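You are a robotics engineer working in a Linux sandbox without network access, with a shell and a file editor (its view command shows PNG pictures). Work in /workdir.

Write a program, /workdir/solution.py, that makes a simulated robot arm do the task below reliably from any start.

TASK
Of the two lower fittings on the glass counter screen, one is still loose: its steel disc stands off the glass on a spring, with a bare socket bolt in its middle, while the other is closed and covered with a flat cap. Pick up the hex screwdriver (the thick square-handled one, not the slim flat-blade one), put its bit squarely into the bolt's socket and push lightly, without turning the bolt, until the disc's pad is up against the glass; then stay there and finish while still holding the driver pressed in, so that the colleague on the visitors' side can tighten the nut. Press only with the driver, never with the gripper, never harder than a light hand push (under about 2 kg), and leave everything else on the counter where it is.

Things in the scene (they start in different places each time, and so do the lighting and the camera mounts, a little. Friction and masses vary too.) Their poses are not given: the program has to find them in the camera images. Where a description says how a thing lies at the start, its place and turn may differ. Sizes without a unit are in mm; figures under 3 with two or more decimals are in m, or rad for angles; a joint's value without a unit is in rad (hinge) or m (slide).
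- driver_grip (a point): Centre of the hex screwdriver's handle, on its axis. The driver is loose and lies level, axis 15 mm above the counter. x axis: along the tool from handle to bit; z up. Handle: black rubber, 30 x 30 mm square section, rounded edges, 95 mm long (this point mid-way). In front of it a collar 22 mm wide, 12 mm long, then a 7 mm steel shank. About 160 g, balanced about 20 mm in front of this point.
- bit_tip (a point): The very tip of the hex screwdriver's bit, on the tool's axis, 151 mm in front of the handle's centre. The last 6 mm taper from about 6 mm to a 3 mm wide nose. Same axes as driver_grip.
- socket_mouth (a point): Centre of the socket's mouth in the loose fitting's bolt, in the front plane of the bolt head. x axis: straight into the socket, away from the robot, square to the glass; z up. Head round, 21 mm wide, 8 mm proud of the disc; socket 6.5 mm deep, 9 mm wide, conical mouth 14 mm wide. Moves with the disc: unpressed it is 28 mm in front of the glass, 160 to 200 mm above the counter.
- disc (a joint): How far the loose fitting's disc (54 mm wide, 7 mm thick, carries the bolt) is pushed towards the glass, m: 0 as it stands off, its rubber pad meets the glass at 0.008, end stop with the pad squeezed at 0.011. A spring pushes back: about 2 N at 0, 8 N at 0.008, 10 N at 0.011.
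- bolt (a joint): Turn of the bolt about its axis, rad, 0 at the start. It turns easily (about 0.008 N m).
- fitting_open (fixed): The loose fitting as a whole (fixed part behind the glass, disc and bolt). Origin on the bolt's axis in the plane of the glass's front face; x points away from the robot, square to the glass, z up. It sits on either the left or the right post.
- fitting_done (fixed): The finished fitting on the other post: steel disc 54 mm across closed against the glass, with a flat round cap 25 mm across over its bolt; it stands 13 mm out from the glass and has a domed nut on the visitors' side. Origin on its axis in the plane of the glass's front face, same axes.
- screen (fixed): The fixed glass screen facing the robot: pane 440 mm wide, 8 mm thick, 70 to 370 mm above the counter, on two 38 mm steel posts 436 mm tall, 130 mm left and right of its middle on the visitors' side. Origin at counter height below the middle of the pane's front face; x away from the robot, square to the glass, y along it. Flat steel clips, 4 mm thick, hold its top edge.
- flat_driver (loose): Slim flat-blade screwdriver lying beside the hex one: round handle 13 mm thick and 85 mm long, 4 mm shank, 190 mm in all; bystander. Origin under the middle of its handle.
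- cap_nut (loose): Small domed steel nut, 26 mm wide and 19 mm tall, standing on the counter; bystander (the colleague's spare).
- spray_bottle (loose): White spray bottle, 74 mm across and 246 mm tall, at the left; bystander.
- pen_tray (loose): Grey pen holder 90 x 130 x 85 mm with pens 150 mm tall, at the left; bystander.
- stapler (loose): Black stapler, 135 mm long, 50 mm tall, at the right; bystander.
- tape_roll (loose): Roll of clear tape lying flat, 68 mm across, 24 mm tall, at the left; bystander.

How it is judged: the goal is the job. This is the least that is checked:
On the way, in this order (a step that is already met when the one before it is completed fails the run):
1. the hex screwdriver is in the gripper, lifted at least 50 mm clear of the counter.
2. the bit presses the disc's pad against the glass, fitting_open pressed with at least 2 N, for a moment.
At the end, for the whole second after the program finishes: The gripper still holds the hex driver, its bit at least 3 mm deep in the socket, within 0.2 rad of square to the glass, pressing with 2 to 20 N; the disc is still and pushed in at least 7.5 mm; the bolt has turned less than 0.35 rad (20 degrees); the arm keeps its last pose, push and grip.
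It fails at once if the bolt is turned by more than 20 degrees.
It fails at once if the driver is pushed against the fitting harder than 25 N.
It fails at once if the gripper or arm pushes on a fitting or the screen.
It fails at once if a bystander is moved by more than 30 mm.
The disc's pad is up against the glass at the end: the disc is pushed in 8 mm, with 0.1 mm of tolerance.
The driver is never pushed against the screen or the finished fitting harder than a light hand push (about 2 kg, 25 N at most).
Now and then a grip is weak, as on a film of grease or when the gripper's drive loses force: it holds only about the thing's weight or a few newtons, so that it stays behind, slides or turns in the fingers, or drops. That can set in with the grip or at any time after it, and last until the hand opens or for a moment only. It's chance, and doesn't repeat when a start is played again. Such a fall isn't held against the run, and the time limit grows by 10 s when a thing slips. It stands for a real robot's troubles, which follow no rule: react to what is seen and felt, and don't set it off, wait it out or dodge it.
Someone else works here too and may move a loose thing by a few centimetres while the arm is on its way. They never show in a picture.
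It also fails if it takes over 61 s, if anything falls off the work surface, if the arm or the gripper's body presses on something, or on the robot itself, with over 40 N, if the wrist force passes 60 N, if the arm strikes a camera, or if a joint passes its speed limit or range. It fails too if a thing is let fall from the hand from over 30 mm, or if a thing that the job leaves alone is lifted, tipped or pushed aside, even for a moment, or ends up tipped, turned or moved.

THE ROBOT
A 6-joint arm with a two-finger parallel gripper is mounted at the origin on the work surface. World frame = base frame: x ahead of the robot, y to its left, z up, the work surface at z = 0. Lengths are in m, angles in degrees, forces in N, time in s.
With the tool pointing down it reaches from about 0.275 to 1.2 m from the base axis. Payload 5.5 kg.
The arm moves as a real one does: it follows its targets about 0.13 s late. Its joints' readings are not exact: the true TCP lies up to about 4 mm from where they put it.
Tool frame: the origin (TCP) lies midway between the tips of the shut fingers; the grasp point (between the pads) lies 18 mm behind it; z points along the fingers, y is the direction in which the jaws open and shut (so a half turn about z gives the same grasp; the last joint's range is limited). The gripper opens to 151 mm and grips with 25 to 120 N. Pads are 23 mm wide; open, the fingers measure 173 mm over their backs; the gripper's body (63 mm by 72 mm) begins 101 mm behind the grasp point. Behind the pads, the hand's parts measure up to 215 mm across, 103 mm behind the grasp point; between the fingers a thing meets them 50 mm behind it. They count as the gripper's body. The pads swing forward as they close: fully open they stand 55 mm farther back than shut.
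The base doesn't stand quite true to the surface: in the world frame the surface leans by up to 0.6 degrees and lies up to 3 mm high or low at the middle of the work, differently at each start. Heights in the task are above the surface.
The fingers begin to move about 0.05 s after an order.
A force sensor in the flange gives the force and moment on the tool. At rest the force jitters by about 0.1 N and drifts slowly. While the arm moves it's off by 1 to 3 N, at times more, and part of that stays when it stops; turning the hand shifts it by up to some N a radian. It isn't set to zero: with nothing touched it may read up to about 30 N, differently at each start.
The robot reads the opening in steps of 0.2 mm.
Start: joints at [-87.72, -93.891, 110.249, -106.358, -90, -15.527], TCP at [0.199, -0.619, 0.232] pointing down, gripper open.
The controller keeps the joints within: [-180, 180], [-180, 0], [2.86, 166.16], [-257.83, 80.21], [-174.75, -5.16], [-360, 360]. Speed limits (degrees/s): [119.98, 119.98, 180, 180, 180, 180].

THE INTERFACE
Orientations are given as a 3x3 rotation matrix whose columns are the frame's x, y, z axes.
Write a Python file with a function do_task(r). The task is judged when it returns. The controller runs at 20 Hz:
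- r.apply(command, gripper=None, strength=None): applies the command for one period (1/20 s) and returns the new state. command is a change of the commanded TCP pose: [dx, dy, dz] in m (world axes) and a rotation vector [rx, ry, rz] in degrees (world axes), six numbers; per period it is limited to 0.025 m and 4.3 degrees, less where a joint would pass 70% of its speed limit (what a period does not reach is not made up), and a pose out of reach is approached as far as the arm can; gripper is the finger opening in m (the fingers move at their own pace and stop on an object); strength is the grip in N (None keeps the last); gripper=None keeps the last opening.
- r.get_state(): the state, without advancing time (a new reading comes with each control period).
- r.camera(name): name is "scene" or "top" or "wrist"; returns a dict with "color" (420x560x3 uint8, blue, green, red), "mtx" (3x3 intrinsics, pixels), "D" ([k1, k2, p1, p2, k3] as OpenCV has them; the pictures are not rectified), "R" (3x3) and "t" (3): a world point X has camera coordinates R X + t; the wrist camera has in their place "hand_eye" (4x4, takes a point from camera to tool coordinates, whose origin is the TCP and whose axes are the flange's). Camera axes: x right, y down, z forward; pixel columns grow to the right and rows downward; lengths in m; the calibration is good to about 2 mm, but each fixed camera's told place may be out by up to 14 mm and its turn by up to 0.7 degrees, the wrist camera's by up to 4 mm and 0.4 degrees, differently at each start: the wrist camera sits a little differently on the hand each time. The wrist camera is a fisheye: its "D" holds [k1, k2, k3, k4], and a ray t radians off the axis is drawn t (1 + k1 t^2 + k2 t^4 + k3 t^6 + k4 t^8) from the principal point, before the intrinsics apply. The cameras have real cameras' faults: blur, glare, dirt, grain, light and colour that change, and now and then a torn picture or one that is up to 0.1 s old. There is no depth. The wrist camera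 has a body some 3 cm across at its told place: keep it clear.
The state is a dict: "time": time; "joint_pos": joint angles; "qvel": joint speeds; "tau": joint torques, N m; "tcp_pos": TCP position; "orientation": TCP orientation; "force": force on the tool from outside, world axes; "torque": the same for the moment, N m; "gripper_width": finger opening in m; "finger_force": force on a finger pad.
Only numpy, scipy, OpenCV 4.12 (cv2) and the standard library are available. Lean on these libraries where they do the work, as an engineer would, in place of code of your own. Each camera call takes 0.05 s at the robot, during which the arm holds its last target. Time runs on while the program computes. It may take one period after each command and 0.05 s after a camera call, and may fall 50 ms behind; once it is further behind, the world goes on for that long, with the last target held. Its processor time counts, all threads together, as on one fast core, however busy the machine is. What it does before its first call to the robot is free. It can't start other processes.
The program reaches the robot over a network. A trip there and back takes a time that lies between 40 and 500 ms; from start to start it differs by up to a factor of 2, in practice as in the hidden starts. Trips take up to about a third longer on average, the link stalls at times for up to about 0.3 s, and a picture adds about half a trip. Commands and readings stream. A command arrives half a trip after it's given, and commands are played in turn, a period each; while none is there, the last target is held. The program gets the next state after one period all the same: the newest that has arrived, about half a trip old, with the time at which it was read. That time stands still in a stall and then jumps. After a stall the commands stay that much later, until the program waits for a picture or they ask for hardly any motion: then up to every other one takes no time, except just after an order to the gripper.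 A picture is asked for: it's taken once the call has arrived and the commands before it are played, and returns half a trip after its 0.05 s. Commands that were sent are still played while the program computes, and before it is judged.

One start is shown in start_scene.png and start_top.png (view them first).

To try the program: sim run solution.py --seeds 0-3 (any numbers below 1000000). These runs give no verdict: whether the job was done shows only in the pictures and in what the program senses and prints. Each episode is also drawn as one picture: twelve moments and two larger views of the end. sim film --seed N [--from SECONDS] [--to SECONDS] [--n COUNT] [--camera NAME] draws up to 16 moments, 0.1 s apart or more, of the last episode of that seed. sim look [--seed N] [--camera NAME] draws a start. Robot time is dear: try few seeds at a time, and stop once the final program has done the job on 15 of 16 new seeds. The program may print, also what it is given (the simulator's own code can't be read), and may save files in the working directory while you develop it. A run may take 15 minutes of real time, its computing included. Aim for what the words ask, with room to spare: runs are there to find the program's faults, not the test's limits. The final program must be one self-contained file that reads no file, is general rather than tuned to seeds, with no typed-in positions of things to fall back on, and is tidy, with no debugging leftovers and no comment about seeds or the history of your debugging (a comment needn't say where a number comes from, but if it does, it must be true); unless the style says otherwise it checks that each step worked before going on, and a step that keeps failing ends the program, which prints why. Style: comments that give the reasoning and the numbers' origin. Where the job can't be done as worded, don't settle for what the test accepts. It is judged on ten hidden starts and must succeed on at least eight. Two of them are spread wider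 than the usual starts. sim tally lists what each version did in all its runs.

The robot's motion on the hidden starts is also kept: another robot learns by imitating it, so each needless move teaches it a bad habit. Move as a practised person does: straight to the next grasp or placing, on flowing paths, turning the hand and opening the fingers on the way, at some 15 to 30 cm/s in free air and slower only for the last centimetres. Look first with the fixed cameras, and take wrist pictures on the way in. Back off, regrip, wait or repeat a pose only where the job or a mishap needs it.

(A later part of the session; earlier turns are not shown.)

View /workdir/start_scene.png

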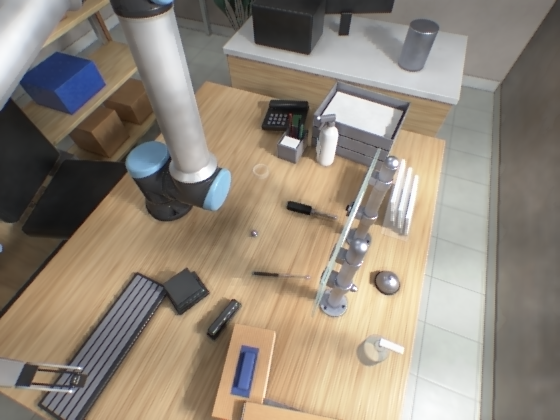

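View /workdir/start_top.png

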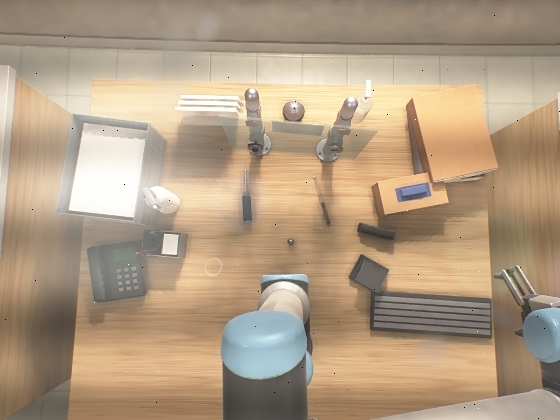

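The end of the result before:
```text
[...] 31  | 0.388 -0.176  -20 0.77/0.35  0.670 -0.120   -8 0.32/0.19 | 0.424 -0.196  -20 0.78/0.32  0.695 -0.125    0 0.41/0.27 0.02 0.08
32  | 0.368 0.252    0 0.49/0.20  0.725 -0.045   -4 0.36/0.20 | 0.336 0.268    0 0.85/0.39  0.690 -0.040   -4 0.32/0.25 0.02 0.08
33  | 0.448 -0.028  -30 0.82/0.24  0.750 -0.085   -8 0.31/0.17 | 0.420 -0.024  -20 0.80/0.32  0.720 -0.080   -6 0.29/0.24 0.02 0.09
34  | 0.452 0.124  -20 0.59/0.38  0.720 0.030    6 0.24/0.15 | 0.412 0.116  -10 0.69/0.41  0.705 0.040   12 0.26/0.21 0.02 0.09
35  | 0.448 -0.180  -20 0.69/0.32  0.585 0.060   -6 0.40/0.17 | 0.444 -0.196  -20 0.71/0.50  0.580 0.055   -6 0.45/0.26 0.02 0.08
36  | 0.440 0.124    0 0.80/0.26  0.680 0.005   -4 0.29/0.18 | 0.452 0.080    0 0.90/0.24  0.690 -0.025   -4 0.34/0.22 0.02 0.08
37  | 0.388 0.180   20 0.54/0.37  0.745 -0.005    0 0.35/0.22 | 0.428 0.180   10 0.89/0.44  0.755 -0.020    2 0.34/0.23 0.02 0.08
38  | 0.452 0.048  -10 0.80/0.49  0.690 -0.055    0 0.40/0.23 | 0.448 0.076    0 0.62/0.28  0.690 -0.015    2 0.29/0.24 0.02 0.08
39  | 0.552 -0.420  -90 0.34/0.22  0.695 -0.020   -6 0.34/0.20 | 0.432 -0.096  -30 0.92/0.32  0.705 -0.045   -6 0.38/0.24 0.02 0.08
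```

```bash
cd /workdir; cat > dev/probe1_body.py <<'E'
import pickle,time
TILT=np.radians(10)
def hand(yaw):
    return Rot.from_euler('ZY',[yaw,-TILT]).as_matrix()@np.diag([1.,-1,-1])
class Arm:
    def __init__(s,r):
        s.r=r;s.s=r.get_state();s.p=np.array(s.s['tcp_pos']);s.R=np.array(s.s['orientation']);s.log=[];s.shots=[]
    def step(s,p=None,R=None,**k):
        p=s.p if p is None else p;R=s.R if R is None else R
        s.s=s.r.apply([*(p-s.p),*Rot.from_matrix(R@s.R.T).as_rotvec(degrees=True)],**k);s.p,s.R=p,R;s.log.append((s.s,p,R))
    def move(s,p,R,v=.25,polar=False,**k):
        p0,R0=s.p,s.R;w=Rot.from_matrix(R@R0.T).as_rotvec()
        n=int(20*max(np.linalg.norm(p-p0)/v,np.linalg.norm(w)/.8,.4))+1
        for i in range(1,n+1):
            u=i/n;u=u*u*(3-2*u);q=p0+u*(p-p0)
            if polar:
                a,b=complex(*p0[:2]),complex(*p[:2]);c=a*(b/a)**u;q=np.array([c.real,c.imag,p0[2]+(p[2]-p0[2])*u**3])
            s.step(q,Rot.from_rotvec(u*w).as_matrix()@R0,**k)
    def look(s,tag,n='wrist',wait=5):
        for i in range(wait):s.step()
        c=s.r.camera(n);s.s=s.r.get_state();s.shots.append((tag,n,c,s.s,s.p,s.R))
        return View(c,s.s['tcp_pos'],s.s['orientation'])
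def do_task(r):
    a=Arm(r)
    try: run(a)
    finally: pickle.dump((a.log,a.shots),open('/workdir/data/p1_%d.pkl'%int(a.id),'wb'))
def run(a):
    vs=[a.look('start',n,0) for n in('top','scene')]
    a.id=abs(vs[0].eye[0])*1e5;print(int(a.id))
    G=grid(.28,.7,-.42,.42,.004,.02);yaws=np.radians(np.arange(-90,90,10))
    S=sum(ndimage.maximum_filter(handle_scores(v,G,.004,yaws),(1,5,5)) for v in vs);S=ndimage.gaussian_filter(S,(0,1,1))
    k,i,j=np.unravel_index(S.argmax(),S.shape);p=G[i,j];yaw=yaws[k]
    G2=grid(.5,.95,-.35,.42,.005,0);y2=np.radians(np.arange(-36,37,2))
    Q=sum(ndimage.maximum_filter(pair_scores(post_scores(v,G2),.005,y2),(1,5,5)) for v in vs);Q=ndimage.gaussian_filter(Q,(0,1,1))
    k,i,j=np.unravel_index(Q.argmax(),Q.shape);q=G2[i,j];b=y2[k]
    print(p,yaw,q,b);a.shots.append(('est','',(p,yaw,q,b)))
    ax=lambda y:np.array([np.cos(y),np.sin(y),0])
    def tcp(z): return np.array([*(p+.018*ax(yaw))[:2],z])
    a.move(tcp(.13),hand(yaw),polar=True,gripper=.06)
    for z in(.05,.009):
        v=a.look('pre')
        G=grid(p[0]-.11,p[0]+.11,p[1]-.11,p[1]+.11,.002,.025);yaws=yaw+np.radians(np.arange(-20,21,2))
        S=ndimage.gaussian_filter(handle_scores(v,G,.002,yaws),(1,2,2))
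        if z>.02:
            k,i,j=np.unravel_index(S.argmax(),S.shape);p=G[i,j];yaw=yaws[k];print(p,yaw,S.max())
        a.move(tcp(z),hand(yaw),v=.12)
    a.look('open')
    for i in range(20):a.step(gripper=0,strength=80)
    a.look('closed',wait=0)
    a.move(a.p+[0,0,.07]-.03*ax(yaw),a.R,v=.15)
    a.look('lift');a.look('lift','scene',0);a.look('lift','top',0)
    sides=sorted((1,-1),key=lambda sd:-sd*p[1])
    for sd in sides:
        sock=q-.071*ax(b)+sd*.13*ax(b+np.pi/2)+[0,0,.18]
        for back,dz in((.07,-.08),(.07,0),(.03,0),(.07,0)):
            a.move(sock-(back+.133)*ax(b)+[0,0,dz-.006],hand(b),v=.15)
            a.look(f'fit{sd}_{back}_{dz}')
        a.look('fit','scene',0)
    print(a.s['joint_pos'],a.s['gripper_width'],a.s['finger_force'])
E
cat dev/vis.py dev/probe1_body.py > dev/probe1.py; sim run dev/probe1.py --seeds 1-3
```

```text
seed 1: ran (19.15 s, 0.34 s of it while the program computed)
  peaks (forces smoothed over 0.04 s; joint_speed as a share of its limit): {'wrist_N': 33.71, 'joint_speed': 0.27}
  printed:
    32816
    [ 0.464 -0.224  0.02 ] 0.0 [0.695 0.08  0.   ] 0.17453292519943295
    [ 0.464 -0.232  0.025] -0.10471975511965978 0.45784506
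    [  -4.47150595 -124.95602061  138.73931742 -113.45066625  -87.51382896
      -14.26056899] 0.025894 81.29961907415236
seed 2: ran (19.8 s, 0.32 s of it while the program computed)
  peaks (forces smoothed over 0.04 s; joint_speed as a share of its limit): {'wrist_N': 39.66, 'joint_speed': 0.31}; upsets: ['driver was moved 19 mm at 3.4 s']
  printed:
    33347
    [0.48 0.1  0.02] -0.17453292519943295 [ 0.735 -0.045  0.   ] -0.17453292519943295
    [0.502 0.086 0.025] -0.13962634015954636 0.41067836
    [ -43.27916824 -121.26345092  137.00589642 -114.10729153  -84.533577
      -32.87760561] 0.025894 81.29295823629946
seed 3: ran (19.65 s, 0.35 s of it while the program computed)
  peaks (forces smoothed over 0.04 s; joint_speed as a share of its limit): {'wrist_N': 29.13, 'joint_speed': 0.31}; upsets: ['driver was moved 25 mm at 3.2 s']
  printed:
    33603
    [0.452 0.204 0.02 ] 0.6981317007977318 [0.675 0.035 0.   ] 0.03490658503988659
    [0.444 0.234 0.025] 0.7330382858376184 0.5863129
    [ -47.17347674 -127.30702681  138.90167506 -108.14987222  -82.45209179
      -48.73803454] 0.025894 79.63434665696695
seed 1 drawn, picture: /workdir/pics/film_5_1.png
seed 2 drawn, picture: /workdir/pics/film_5_2.png
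seed 3 drawn, picture: /workdir/pics/film_5_3.png
3 run
```

```bash
cd /workdir; cat > dev/show.py <<'E'
import sys,pickle,cv2,numpy as np
np.set_printoptions(precision=2,suppress=True,linewidth=200)
log,shots=pickle.load(open(sys.argv[1],'rb'))
ims=[]
for s in shots:
    if s[1]=='wrist':
        im=s[2]['color'].copy();cv2.putText(im,s[0],(5,410),0,.6,(0,0,255),2);ims.append(cv2.resize(im[:,80:480],None,fx=1.2,fy=1.2))
ims=ims[:12]
cv2.imwrite(sys.argv[2],np.vstack([np.hstack(ims[i:i+4]) for i in (0,4,8)]))
if len(sys.argv)>3:
  for s,p,R in log[::2]: print(round(s['time'],2),s['tcp_pos']*1e3,(p-s['tcp_pos'])*1e3,s['force'],s['torque'],s['gripper_width'],round(s['finger_force'],1))
E
python3 dev/show.py data/p1_32816.pkl pics/m.png 1;python3 dev/show.py data/p1_33347.pkl pics/m2.png
```

View /workdir/pics/m.png

View /workdir/pics/m2.png

```text
0.73 [ 198.78 -618.88  232.01] [ 0.87  0.53 -0.  ] [ 0.66 -4.84 -2.13] [ 0.02 -0.    0.01] 0.15087 0.0
0.83 [ 198.81 -618.86  232.01] [ 7.47  4.65 -0.  ] [ 0.47 -4.91 -1.97] [-0.01  0.01  0.01] 0.15087 0.0
0.92 [ 199.37 -618.54  232.01] [19.32 12.36 -0.01] [-0.13 -5.16 -2.21] [-0.06  0.1   0.01] 0.142738 0.0
1.03 [ 204.24 -615.52  231.98] [31.62 21.12 -0.02] [-0.76 -6.15 -1.15] [-0.09  0.16  0.02] 0.126902 0.0
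1.13 [ 214.27 -609.11  231.96] [42.41 30.12 -0.17] [-1.11 -5.2  -2.59] [-0.1   0.15 -0.  ] 0.109782 0.0
1.23 [ 227.94 -599.97  231.94] [52.11 39.85 -0.58] [-0.82 -5.21 -1.96] [-0.09  0.15 -0.  ] 0.091378 0.0
1.33 [ 248.58 -585.12  231.75] [56.28 47.15 -1.3 ] [ 1.6  -5.15 -1.41] [-0.06  0.15  0.  ] 0.072546 0.0
1.43 [ 270.81 -567.84  231.51] [59.25 54.96 -2.73] [ 3.8  -3.25 -3.94] [-0.05  0.13 -0.01] 0.060134 0.0
1.53 [ 294.95 -547.17  230.82] [59.78 61.84 -4.78] [ 0.34 -3.79 -1.5 ] [-0.02  0.13 -0.01] 0.05992 0.0
1.63 [ 318.81 -524.45  229.55] [59.24 68.59 -7.64] [ 0.39 -2.75 -3.2 ] [ 0.04  0.13 -0.02] 0.05992 0.0
1.73 [ 341.43 -500.71  227.57] [ 58.    75.54 -11.39] [ 1.05 -3.6  -2.56] [-0.04  0.2  -0.01] 0.05992 0.0
1.83 [ 364.87 -473.12  224.27] [ 53.52  79.1  -15.6 ] [ 2.1  -2.79  1.11] [ 0.04  0.2  -0.01] 0.05992 0.0
1.93 [ 385.42 -445.9   219.93] [ 49.26  82.69 -20.51] [ 3.41 -3.33 -0.82] [ 0.08  0.19 -0.01] 0.05992 0.0
2.03 [ 407.52 -412.59  212.98] [ 40.7   79.   -24.32] [ 1.94 -1.7  -1.45] [0.11 0.23 0.  ] 0.05992 0.0
2.13 [ 425.32 -381.66  204.75] [ 33.75  75.69 -27.91] [ 0.35  0.24 -1.89] [ 0.12  0.28 -0.01] 0.05992 0.0
2.23 [ 440.43 -351.42  194.88] [ 27.02  70.24 -30.26] [ 5.05 -0.9  -2.41] [0.14 0.32 0.  ] 0.05992 0.0
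2.33 [ 452.81 -322.69  183.71] [ 20.8   62.73 -30.84] [ 2.35 -1.32 -0.77] [0.15 0.37 0.  ] 0.05992 0.0
2.43 [ 462.57 -296.29  171.77] [ 15.3   53.26 -29.17] [ 1.2  -2.48 -1.63] [0.16 0.42 0.01] 0.05992 0.0
2.53 [ 469.95 -273.01  159.81] [ 10.59  41.91 -24.98] [ 1.37  0.98 -1.31] [0.16 0.46 0.01] 0.05992 0.0
2.63 [ 475.25 -253.59  148.75] [  6.59  28.78 -18.19] [ 2.17  0.04 -1.13] [0.16 0.49 0.01] 0.05992 0.0
2.73 [ 478.76 -238.75  139.61] [ 3.24 14.75 -9.61] [ 1.38 -0.46 -1.19] [0.18 0.53 0.02] 0.05992 0.0
2.83 [ 480.81 -229.22  133.46] [ 1.19  5.22 -3.46] [ 1.83  0.32 -1.93] [0.2  0.55 0.03] 0.05992 0.0
2.93 [ 481.6 -225.1  130.7] [ 0.4  1.1 -0.7] [ 1.04 -0.21 -1.44] [0.1  0.56 0.01] 0.05992 0.0
3.25 [ 482. -224.  130.] [-0.   -0.55 -4.43] [ 1.69 -0.49 -1.44] [ 0.    0.57 -0.01] 0.05992 0.0
3.37 [ 482.04 -224.1   129.7 ] [ -0.06  -1.86 -15.56] [ 1.1  -0.46 -0.75] [0.02 0.54 0.  ] 0.05992 0.0
3.47 [ 482.18 -224.8   125.95] [ -0.22  -3.09 -27.44] [ 1.55 -0.36  0.06] [ 0.03  0.51 -0.01] 0.05992 0.0
3.57 [ 482.21 -225.99  116.27] [ -0.27  -4.01 -34.78] [ 0.56 -0.68 -1.84] [0.04 0.55 0.01] 0.05992 0.0
3.67 [ 482.17 -227.63  102.61] [ -0.25  -4.29 -36.75] [ 0.83 -0.24 -1.78] [ 0.05  0.55 -0.  ] 0.05992 0.0
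3.77 [ 482.16 -229.56   86.97] [ -0.25  -3.77 -32.54] [ 1.92 -0.04 -1.9 ] [0.03 0.56 0.01] 0.05992 0.0
3.87 [ 482.01 -231.34   71.32] [ -0.11  -2.54 -21.32] [ 1.11 -0.7  -2.94] [ 0.03  0.57 -0.01] 0.05992 0.0
3.96 [ 481.84 -232.57   59.84] [ 0.06 -1.31 -9.84] [ 0.72 -0.67 -3.88] [ 0.05  0.6  -0.  ] 0.05992 0.0
4.07 [ 481.69 -233.33   52.31] [ 0.21 -0.55 -2.31] [ 1.91 -0.17 -2.35] [ 0.06  0.6  -0.  ] 0.05992 0.0
4.39 [ 481.9  -233.86   50.  ] [-0.   -0.02 -1.41] [ 1.39 -0.79 -1.49] [ 0.07  0.55 -0.  ] 0.05992 0.0
4.5 [ 481.91 -233.89   49.96] [ -0.01   0.   -10.59] [ 1.59 -0.58 -0.82] [ 0.07  0.55 -0.01] 0.05992 0.0
4.59 [ 482.06 -234.04   48.22] [ -0.16   0.16 -22.12] [ 1.61 -1.07  0.01] [ 0.06  0.52 -0.  ] 0.05992 0.0
4.69 [ 482.19 -234.19   40.96] [ -0.29   0.3  -26.79] [ 2.39 -1.8  -1.13] [ 0.06  0.53 -0.01] 0.05992 0.0
4.79 [ 482.06 -234.05   29.29] [ -0.16   0.17 -20.29] [ 1.34 -1.34 -1.92] [ 0.03  0.55 -0.01] 0.05992 0.0
4.88 [ 481.92 -233.91   19.96] [ -0.02   0.03 -10.96] [ 1.7  -1.19 -1.64] [0.06 0.57 0.  ] 0.05992 0.0
4.99 [ 481.74 -233.72   11.93] [ 0.16 -0.16 -2.93] [ 1.24 -1.27 -1.97] [ 0.07  0.59 -0.  ] 0.05992 0.0
5.32 [ 481.89 -233.87    9.  ] [ 0.01 -0.01 -0.  ] [ 1.72 -0.66 -0.87] [0.05 0.55 0.  ] 0.05992 0.0
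5.42 [ 481.9  -233.88    9.  ] [ 0. -0.  0.] [ 1.83 -0.56 -1.21] [0.06 0.54 0.  ] 0.05992 0.0
5.5 [ 481.9  -233.88    9.  ] [-0. -0.  0.] [ 1.8  -0.76 -1.26] [ 0.05  0.54 -0.  ] 0.049648 0.0
5.62 [ 482.05 -234.22    9.23] [-0.15  0.34 -0.23] [ 0.96 -3.37  0.39] [-0.81  0.59 -0.13] 0.03103 0.7
5.72 [ 482.33 -234.63    9.89] [-0.43  0.75 -0.89] [-11.67   5.79  26.46] [2.39 3.75 0.52] 0.026321999999999998 78.5
5.82 [ 482.33 -234.62    9.9 ] [-0.43  0.74 -0.9 ] [-11.14   5.39  25.63] [2.27 3.64 0.49] 0.026108 78.5
5.91 [ 482.33 -234.62    9.9 ] [-0.43  0.74 -0.9 ] [-11.14   5.37  25.57] [2.27 3.64 0.49] 0.026108 78.6
6.0 [ 482.33 -234.62    9.9 ] [-0.43  0.74 -0.9 ] [-11.44   5.15  25.71] [2.27 3.63 0.49] 0.026108 78.6
6.12 [ 482.33 -234.62    9.9 ] [-0.43  0.74 -0.9 ] [-11.15   5.36  25.65] [2.27 3.63 0.49] 0.026108 78.6
6.22 [ 482.33 -234.62    9.9 ] [-0.43  0.74 -0.9 ] [-11.14   5.35  25.58] [2.27 3.62 0.5 ] 0.026108 78.6
6.54 [ 482.33 -234.62    9.9 ] [-1.12  0.81  0.73] [-11.35   5.35  25.65] [2.26 3.63 0.49] 0.026108 78.6
6.64 [ 482.32 -234.62    9.93] [-5.86  1.31 11.85] [-9.47  4.44 22.92] [1.96 3.14 0.45] 0.026108 78.8
6.74 [ 480.93 -233.78   11.19] [-11.91   1.25  28.06] [ 1.69 -1.22 -3.51] [0.13 0.7  0.  ] 0.025894 81.3
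6.83 [ 477.87 -233.17   17.28] [-16.84   1.49  40.69] [ 1.9  -0.43 -6.67] [0.08 0.64 0.  ] 0.025894 81.3
6.94 [ 471.49 -232.6    32.4 ] [-16.83   1.58  40.5 ] [ 1.26 -0.16 -3.72] [0.07 0.66 0.  ] 0.025894 81.3
7.04 [ 464.28 -232.07   50.03] [-12.21   1.33  28.97] [ 2.22 -0.26 -3.43] [0.07 0.71 0.  ] 0.025894 81.3
7.14 [ 457.75 -231.55   66.03] [-5.68  0.8  12.97] [ 1.01  0.31 -1.97] [0.09 0.75 0.  ] 0.025894 81.3
7.24 [ 453.88 -231.21   75.55] [-1.81  0.47  3.45] [ 0.97 -1.24 -2.55] [ 0.08  0.75 -0.  ] 0.025894 81.3
7.99 [ 451.95 -230.62   78.84] [0.08 0.95 0.28] [ 1.72 -0.81 -3.09] [ 0.08  0.7  -0.01] 0.025894 81.3
8.08 [ 451.96 -230.59   78.84] [-0.18  8.88  1.16] [ 1.61 -1.2  -3.14] [ 0.03  0.68 -0.  ] 0.025894 81.3
8.18 [ 451.9  -229.33   78.97] [-0.58 21.73  2.6 ] [ 1.92 -1.48 -3.47] [-0.03  0.68 -0.02] 0.025894 81.3
8.28 [ 451.76 -223.96   79.61] [-1.02 34.73  4.  ] [ 0.91 -1.68 -2.8 ] [-0.16  0.68 -0.05] 0.025894 81.3
8.38 [ 451.43 -212.55   80.87] [-1.36 44.04  5.04] [ 1.28 -1.94 -2.26] [-0.13  0.69 -0.03] 0.025894 81.3
8.48 [ 450.97 -196.21   82.7 ] [-1.58 48.91  5.57] [ 2.19 -0.71 -4.4 ] [-0.09  0.69 -0.04] 0.025894 81.3
8.57 [ 450.46 -178.44   84.68] [-1.7  50.92  5.78] [ 2.4  -0.47 -4.06] [-0.05  0.69 -0.01] 0.025894 81.3
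8.68 [ 449.78 -156.02   87.17] [-1.55 44.97  5.11] [ 1.74 -0.26 -4.36] [-0.02  0.7  -0.  ] 0.025894 81.3
8.78 [ 449.13 -135.93   89.39] [-1.26 36.15  4.14] [ 2.18 -0.23 -3.79] [0.02 0.69 0.02] 0.025894 81.3
8.88 [ 448.57 -119.68   91.19] [-0.84 24.08  2.81] [ 1.14 -0.26 -3.16] [0.06 0.69 0.03] 0.025894 81.3
8.98 [ 448.03 -105.2    92.78] [-0.3   9.59  1.22] [ 1.12  0.45 -3.26] [0.1  0.69 0.03] 0.025894 81.3
9.08 [447.74 -98.15  93.56] [-0.01  2.55  0.44] [ 1.44  0.29 -3.24] [0.08 0.69 0.03] 0.025894 81.3
9.39 [447.61 -95.52  93.84] [ 0.13 -0.08  2.02] [ 1.14 -0.01 -3.16] [-0.12  0.68  0.  ] 0.025894 81.3
9.5 [447.61 -95.51  93.84] [ 0.13 -0.09 14.77] [ 1.32  0.   -3.26] [-0.12  0.67 -0.  ] 0.025894 81.3
9.6 [447.42 -95.36  95.31] [ 0.32 -0.25 33.25] [ 1.14  0.36 -4.43] [-0.14  0.73  0.  ] 0.025894 81.3
9.7 [447.28 -95.25 103.95] [ 0.46 -0.36 46.  ] [ 1.68 -0.21 -4.47] [-0.13  0.74  0.02] 0.025894 81.3
9.79 [447.46 -95.4  118.96] [ 0.27 -0.21 48.07] [ 1.33 -1.13 -2.76] [-0.14  0.7  -0.  ] 0.025894 81.3
9.89 [447.75 -95.64 139.1 ] [-0.02  0.03 34.9 ] [ 1.58 -0.68 -2.98] [-0.13  0.66  0.01] 0.025894 81.3
10.0 [447.96 -95.81 158.48] [-0.22  0.21 15.52] [ 2.11  0.53 -2.42] [-0.11  0.64  0.  ] 0.025894 81.3
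10.09 [448.04 -95.87 169.05] [-0.3   0.26  4.95] [ 2.05  0.04 -1.6 ] [-0.12  0.62 -0.  ] 0.025894 81.3
10.42 [447.63 -95.53 173.8 ] [1.45 0.17 0.2 ] [ 1.48  0.1  -3.53] [-0.12  0.68 -0.01] 0.025894 81.3
10.51 [447.63 -95.52 173.82] [10.32  1.72  0.18] [ 1.36 -0.17 -3.33] [-0.14  0.72 -0.  ] 0.025894 81.3
10.62 [449.42 -95.21 173.81] [21.28  3.65  0.19] [ 0.67 -0.28 -3.78] [-0.15  0.91 -0.  ] 0.025894 81.3
10.72 [456.43 -94.05 173.89] [25.73  4.51  0.11] [ 1.26 -0.38 -2.85] [-0.1   0.56  0.01] 0.025894 81.3
10.81 [464.68 -92.6  173.91] [22.45  3.94  0.09] [-0.28  0.54 -3.64] [-0.13  0.79  0.02] 0.025894 81.3
10.92 [476.28 -90.59 173.94] [10.85  1.93  0.06] [ 2.    0.52 -2.66] [-0.1   0.58  0.01] 0.025894 81.3
11.01 [483.37 -89.3  173.89] [3.76 0.64 0.11] [ 1.95 -0.11 -3.3 ] [-0.08  0.44 -0.01] 0.025894 81.3
11.34 [486.98 -88.56 173.82] [-1.2  -0.34  0.18] [ 0.91 -0.26 -3.42] [-0.12  0.68 -0.01] 0.025894 81.3
11.44 [486.99 -88.59 173.82] [-10.07  -1.87   0.18] [ 1.37 -0.39 -3.29] [-0.11  0.63  0.  ] 0.025894 81.3
11.54 [485.49 -88.88 173.83] [-21.33  -3.83   0.17] [ 1.9  -0.06 -3.02] [-0.07  0.44 -0.  ] 0.025894 81.3
11.64 [478.86 -90.05 173.84] [-26.15  -4.67   0.16] [ 1.45 -0.87 -3.09] [-0.16  0.64 -0.01] 0.025894 81.3
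11.74 [468.57 -91.89 173.86] [-20.83  -3.72   0.14] [ 2.2  -0.61 -2.8 ] [-0.12  0.63 -0.  ] 0.025894 81.3
11.84 [457.51 -93.84 173.87] [-9.78 -1.77  0.13] [ 0.48 -0.61 -2.1 ] [-0.13  0.82 -0.01] 0.025894 81.3
11.94 [450.47 -95.05 173.85] [-2.73 -0.55  0.15] [ 0.65 -0.57 -2.91] [-0.16  0.88 -0.  ] 0.025894 81.3
12.45 [447.62 -95.52 173.82] [0.02 0.47 0.01] [ 1.58 -0.21 -2.99] [-0.11  0.68 -0.01] 0.025894 81.3
12.55 [447.62 -95.51 173.82] [-0.72  4.68 -1.31] [ 1.51 -0.14 -3.02] [-0.14  0.68 -0.  ] 0.025894 81.3
12.65 [447.53 -94.9  173.67] [-2.04 12.06 -3.66] [ 1.55 -0.44 -2.45] [-0.23  0.66 -0.02] 0.025894 81.3
12.75 [446.99 -91.69 172.68] [-3.49 20.12 -6.18] [ 0.77 -1.55 -2.33] [-0.26  0.64 -0.02] 0.025894 81.3
12.85 [445.86 -85.25 170.64] [-4.84 27.72 -8.54] [ 1.72 -0.5  -2.9 ] [-0.24  0.65 -0.02] 0.025894 81.3
12.95 [444.22 -75.7  167.68] [ -6.08  34.53 -10.69] [ 1.91 -0.49 -1.83] [-0.23  0.65 -0.03] 0.025894 81.3
13.05 [442.01 -62.94 163.69] [ -7.07  39.96 -12.38] [ 0.76 -0.2  -2.46] [-0.21  0.65 -0.01] 0.025894 81.3
13.15 [439.39 -48.03 159.01] [ -7.89  44.55 -13.8 ] [ 1.05  0.52 -2.17] [-0.18  0.68 -0.02] 0.025894 81.3
13.25 [436.51 -31.52 153.83] [ -8.6   48.4  -14.98] [ 2.7   0.66 -2.56] [-0.18  0.66 -0.02] 0.025894 81.3
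13.35 [433.3  -12.95 148.07] [ -9.05  50.56 -15.69] [ 2.23 -0.7  -3.57] [-0.16  0.67 -0.  ] 0.025894 81.3
13.44 [430.13   5.19 142.39] [ -9.52  53.02 -16.45] [-0.11 -1.56 -3.67] [-0.14  0.67  0.  ] 0.025894 81.3
13.55 [426.28  27.31 135.5 ] [ -9.2   50.9  -15.81] [ 1.09  0.14 -2.23] [-0.13  0.66  0.01] 0.025894 81.3
13.65 [422.62  47.91 129.02] [ -8.87  49.2  -15.23] [ 2.31 -0.17 -3.88] [-0.11  0.68  0.  ] 0.025894 81.3
13.74 [419.33  66.47 123.2 ] [ -8.63  47.97 -14.83] [ 2.31 -0.74 -2.4 ] [-0.09  0.67  0.01] 0.025894 81.3
13.85 [415.58  87.5  116.62] [ -7.57  42.21 -13.02] [ 2.05  0.5  -4.88] [-0.07  0.69  0.01] 0.025894 81.3
13.95 [412.34 105.53 110.97] [ -6.58  36.9  -11.35] [ 0.48  0.73 -3.4 ] [-0.04  0.68  0.01] 0.025894 81.3
14.05 [409.42 121.75 105.9 ] [-5.36 30.36 -9.29] [ 1.48 -0.75 -2.34] [-0.04  0.69  0.01] 0.025894 81.3
14.14 [407.08 134.62 101.87] [-4.11 23.67 -7.19] [ 1.36  0.55 -2.96] [-0.01  0.69  0.02] 0.025894 81.3
14.25 [404.85 146.82  98.04] [-2.26 13.63 -4.04] [ 1.05 -0.33 -1.83] [0.01 0.69 0.02] 0.025894 81.3
14.35 [403.4  154.69  95.57] [-0.81  5.76 -1.57] [ 1.08  0.32 -3.02] [0.02 0.7  0.02] 0.025894 81.3
14.45 [402.61 158.86  94.25] [-0.02  1.58 -0.25] [ 0.46  0.96 -3.62] [0.01 0.7  0.02] 0.025894 81.3
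14.78 [402.41 160.46  93.82] [ 0.17 -0.01  2.04] [ 1.35 -0.14 -3.03] [-0.11  0.67 -0.  ] 0.025894 81.3
14.88 [402.41 160.46  93.84] [ 0.18 -0.01 14.76] [ 1.53 -0.01 -3.39] [-0.11  0.67  0.01] 0.025894 81.3
14.98 [402.16 160.47  96.02] [ 0.43 -0.03 32.54] [ 1.18 -0.4  -3.31] [-0.11  0.75  0.01] 0.025894 81.3
15.07 [402.1  160.47 101.67] [ 0.49 -0.03 48.29] [ 1.35 -0.08 -4.71] [-0.13  0.74  0.  ] 0.025894 81.3
15.18 [402.22 160.46 119.03] [ 0.36 -0.01 48.  ] [ 1.04 -0.34 -5.46] [-0.11  0.7  -0.  ] 0.025894 81.3
15.28 [402.61 160.44 139.1 ] [-0.03  0.   34.9 ] [ 1.07  1.06 -3.63] [-0.1   0.65  0.01] 0.025894 81.3
15.38 [402.89 160.43 157.83] [-0.3   0.02 16.17] [ 2.23 -1.11 -1.67] [-0.11  0.62 -0.  ] 0.025894 81.3
15.48 [403.02 160.42 169.54] [-0.43  0.02  4.46] [ 1.2  -0.55 -1.14] [-0.09  0.6   0.  ] 0.025894 81.3
15.81 [402.46 160.45 173.79] [1.48 0.23 0.21] [ 1.18  0.21 -3.5 ] [-0.1   0.68  0.  ] 0.025894 81.3
15.91 [402.46 160.46 173.8 ] [10.34  1.79  0.2 ] [ 0.73  0.26 -3.58] [-0.12  0.74  0.  ] 0.025894 81.3
16.01 [403.76 160.67 173.8 ] [21.8   3.82  0.2 ] [ 0.1  -0.85 -3.21] [-0.16  0.87 -0.  ] 0.025894 81.3
16.12 [410.58 161.9  173.87] [26.43  4.62  0.13] [-0.44 -0.84 -3.97] [-0.14  0.86  0.  ] 0.025894 81.3
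16.21 [420.52 163.61 173.96] [21.46  3.78  0.04] [ 0.21  0.14 -3.66] [-0.12  0.71  0.  ] 0.025894 81.3
16.31 [431.8  165.57 173.96] [10.18  1.82  0.04] [ 2.16  0.99 -3.17] [-0.08  0.52 -0.01] 0.025894 81.3
16.41 [438.96 166.83 173.87] [3.02 0.56 0.13] [ 2.27  0.1  -3.35] [-0.08  0.45  0.  ] 0.025894 81.3
16.73 [441.8  167.4  173.79] [-1.17 -0.24  0.21] [ 1.01 -0.   -2.99] [-0.1   0.67  0.01] 0.025894 81.3
16.83 [441.8  167.39 173.82] [-10.03  -1.8    0.18] [ 1.22  0.11 -3.43] [-0.09  0.62  0.  ] 0.025894 81.3
16.93 [440.28 167.08 173.83] [-21.27  -3.74   0.17] [ 2.69  0.29 -2.81] [-0.05  0.43  0.  ] 0.025894 81.3
17.03 [434.04 165.97 173.83] [-26.48  -4.65   0.17] [ 2.85  0.19 -3.04] [-0.08  0.48  0.01] 0.025894 81.3
17.13 [423.6  164.13 173.86] [-21.01  -3.69   0.14] [ 1.34  0.73 -3.16] [-0.09  0.62  0.01] 0.025894 81.3
17.23 [412.39 162.19 173.86] [-9.8  -1.74  0.14] [ 0.94 -0.46 -3.73] [-0.13  0.81  0.  ] 0.025894 81.3
17.33 [405.29 160.97 173.84] [-2.7  -0.53  0.16] [ 0.09 -0.61 -4.28] [-0.13  0.88  0.02] 0.025894 81.3
```

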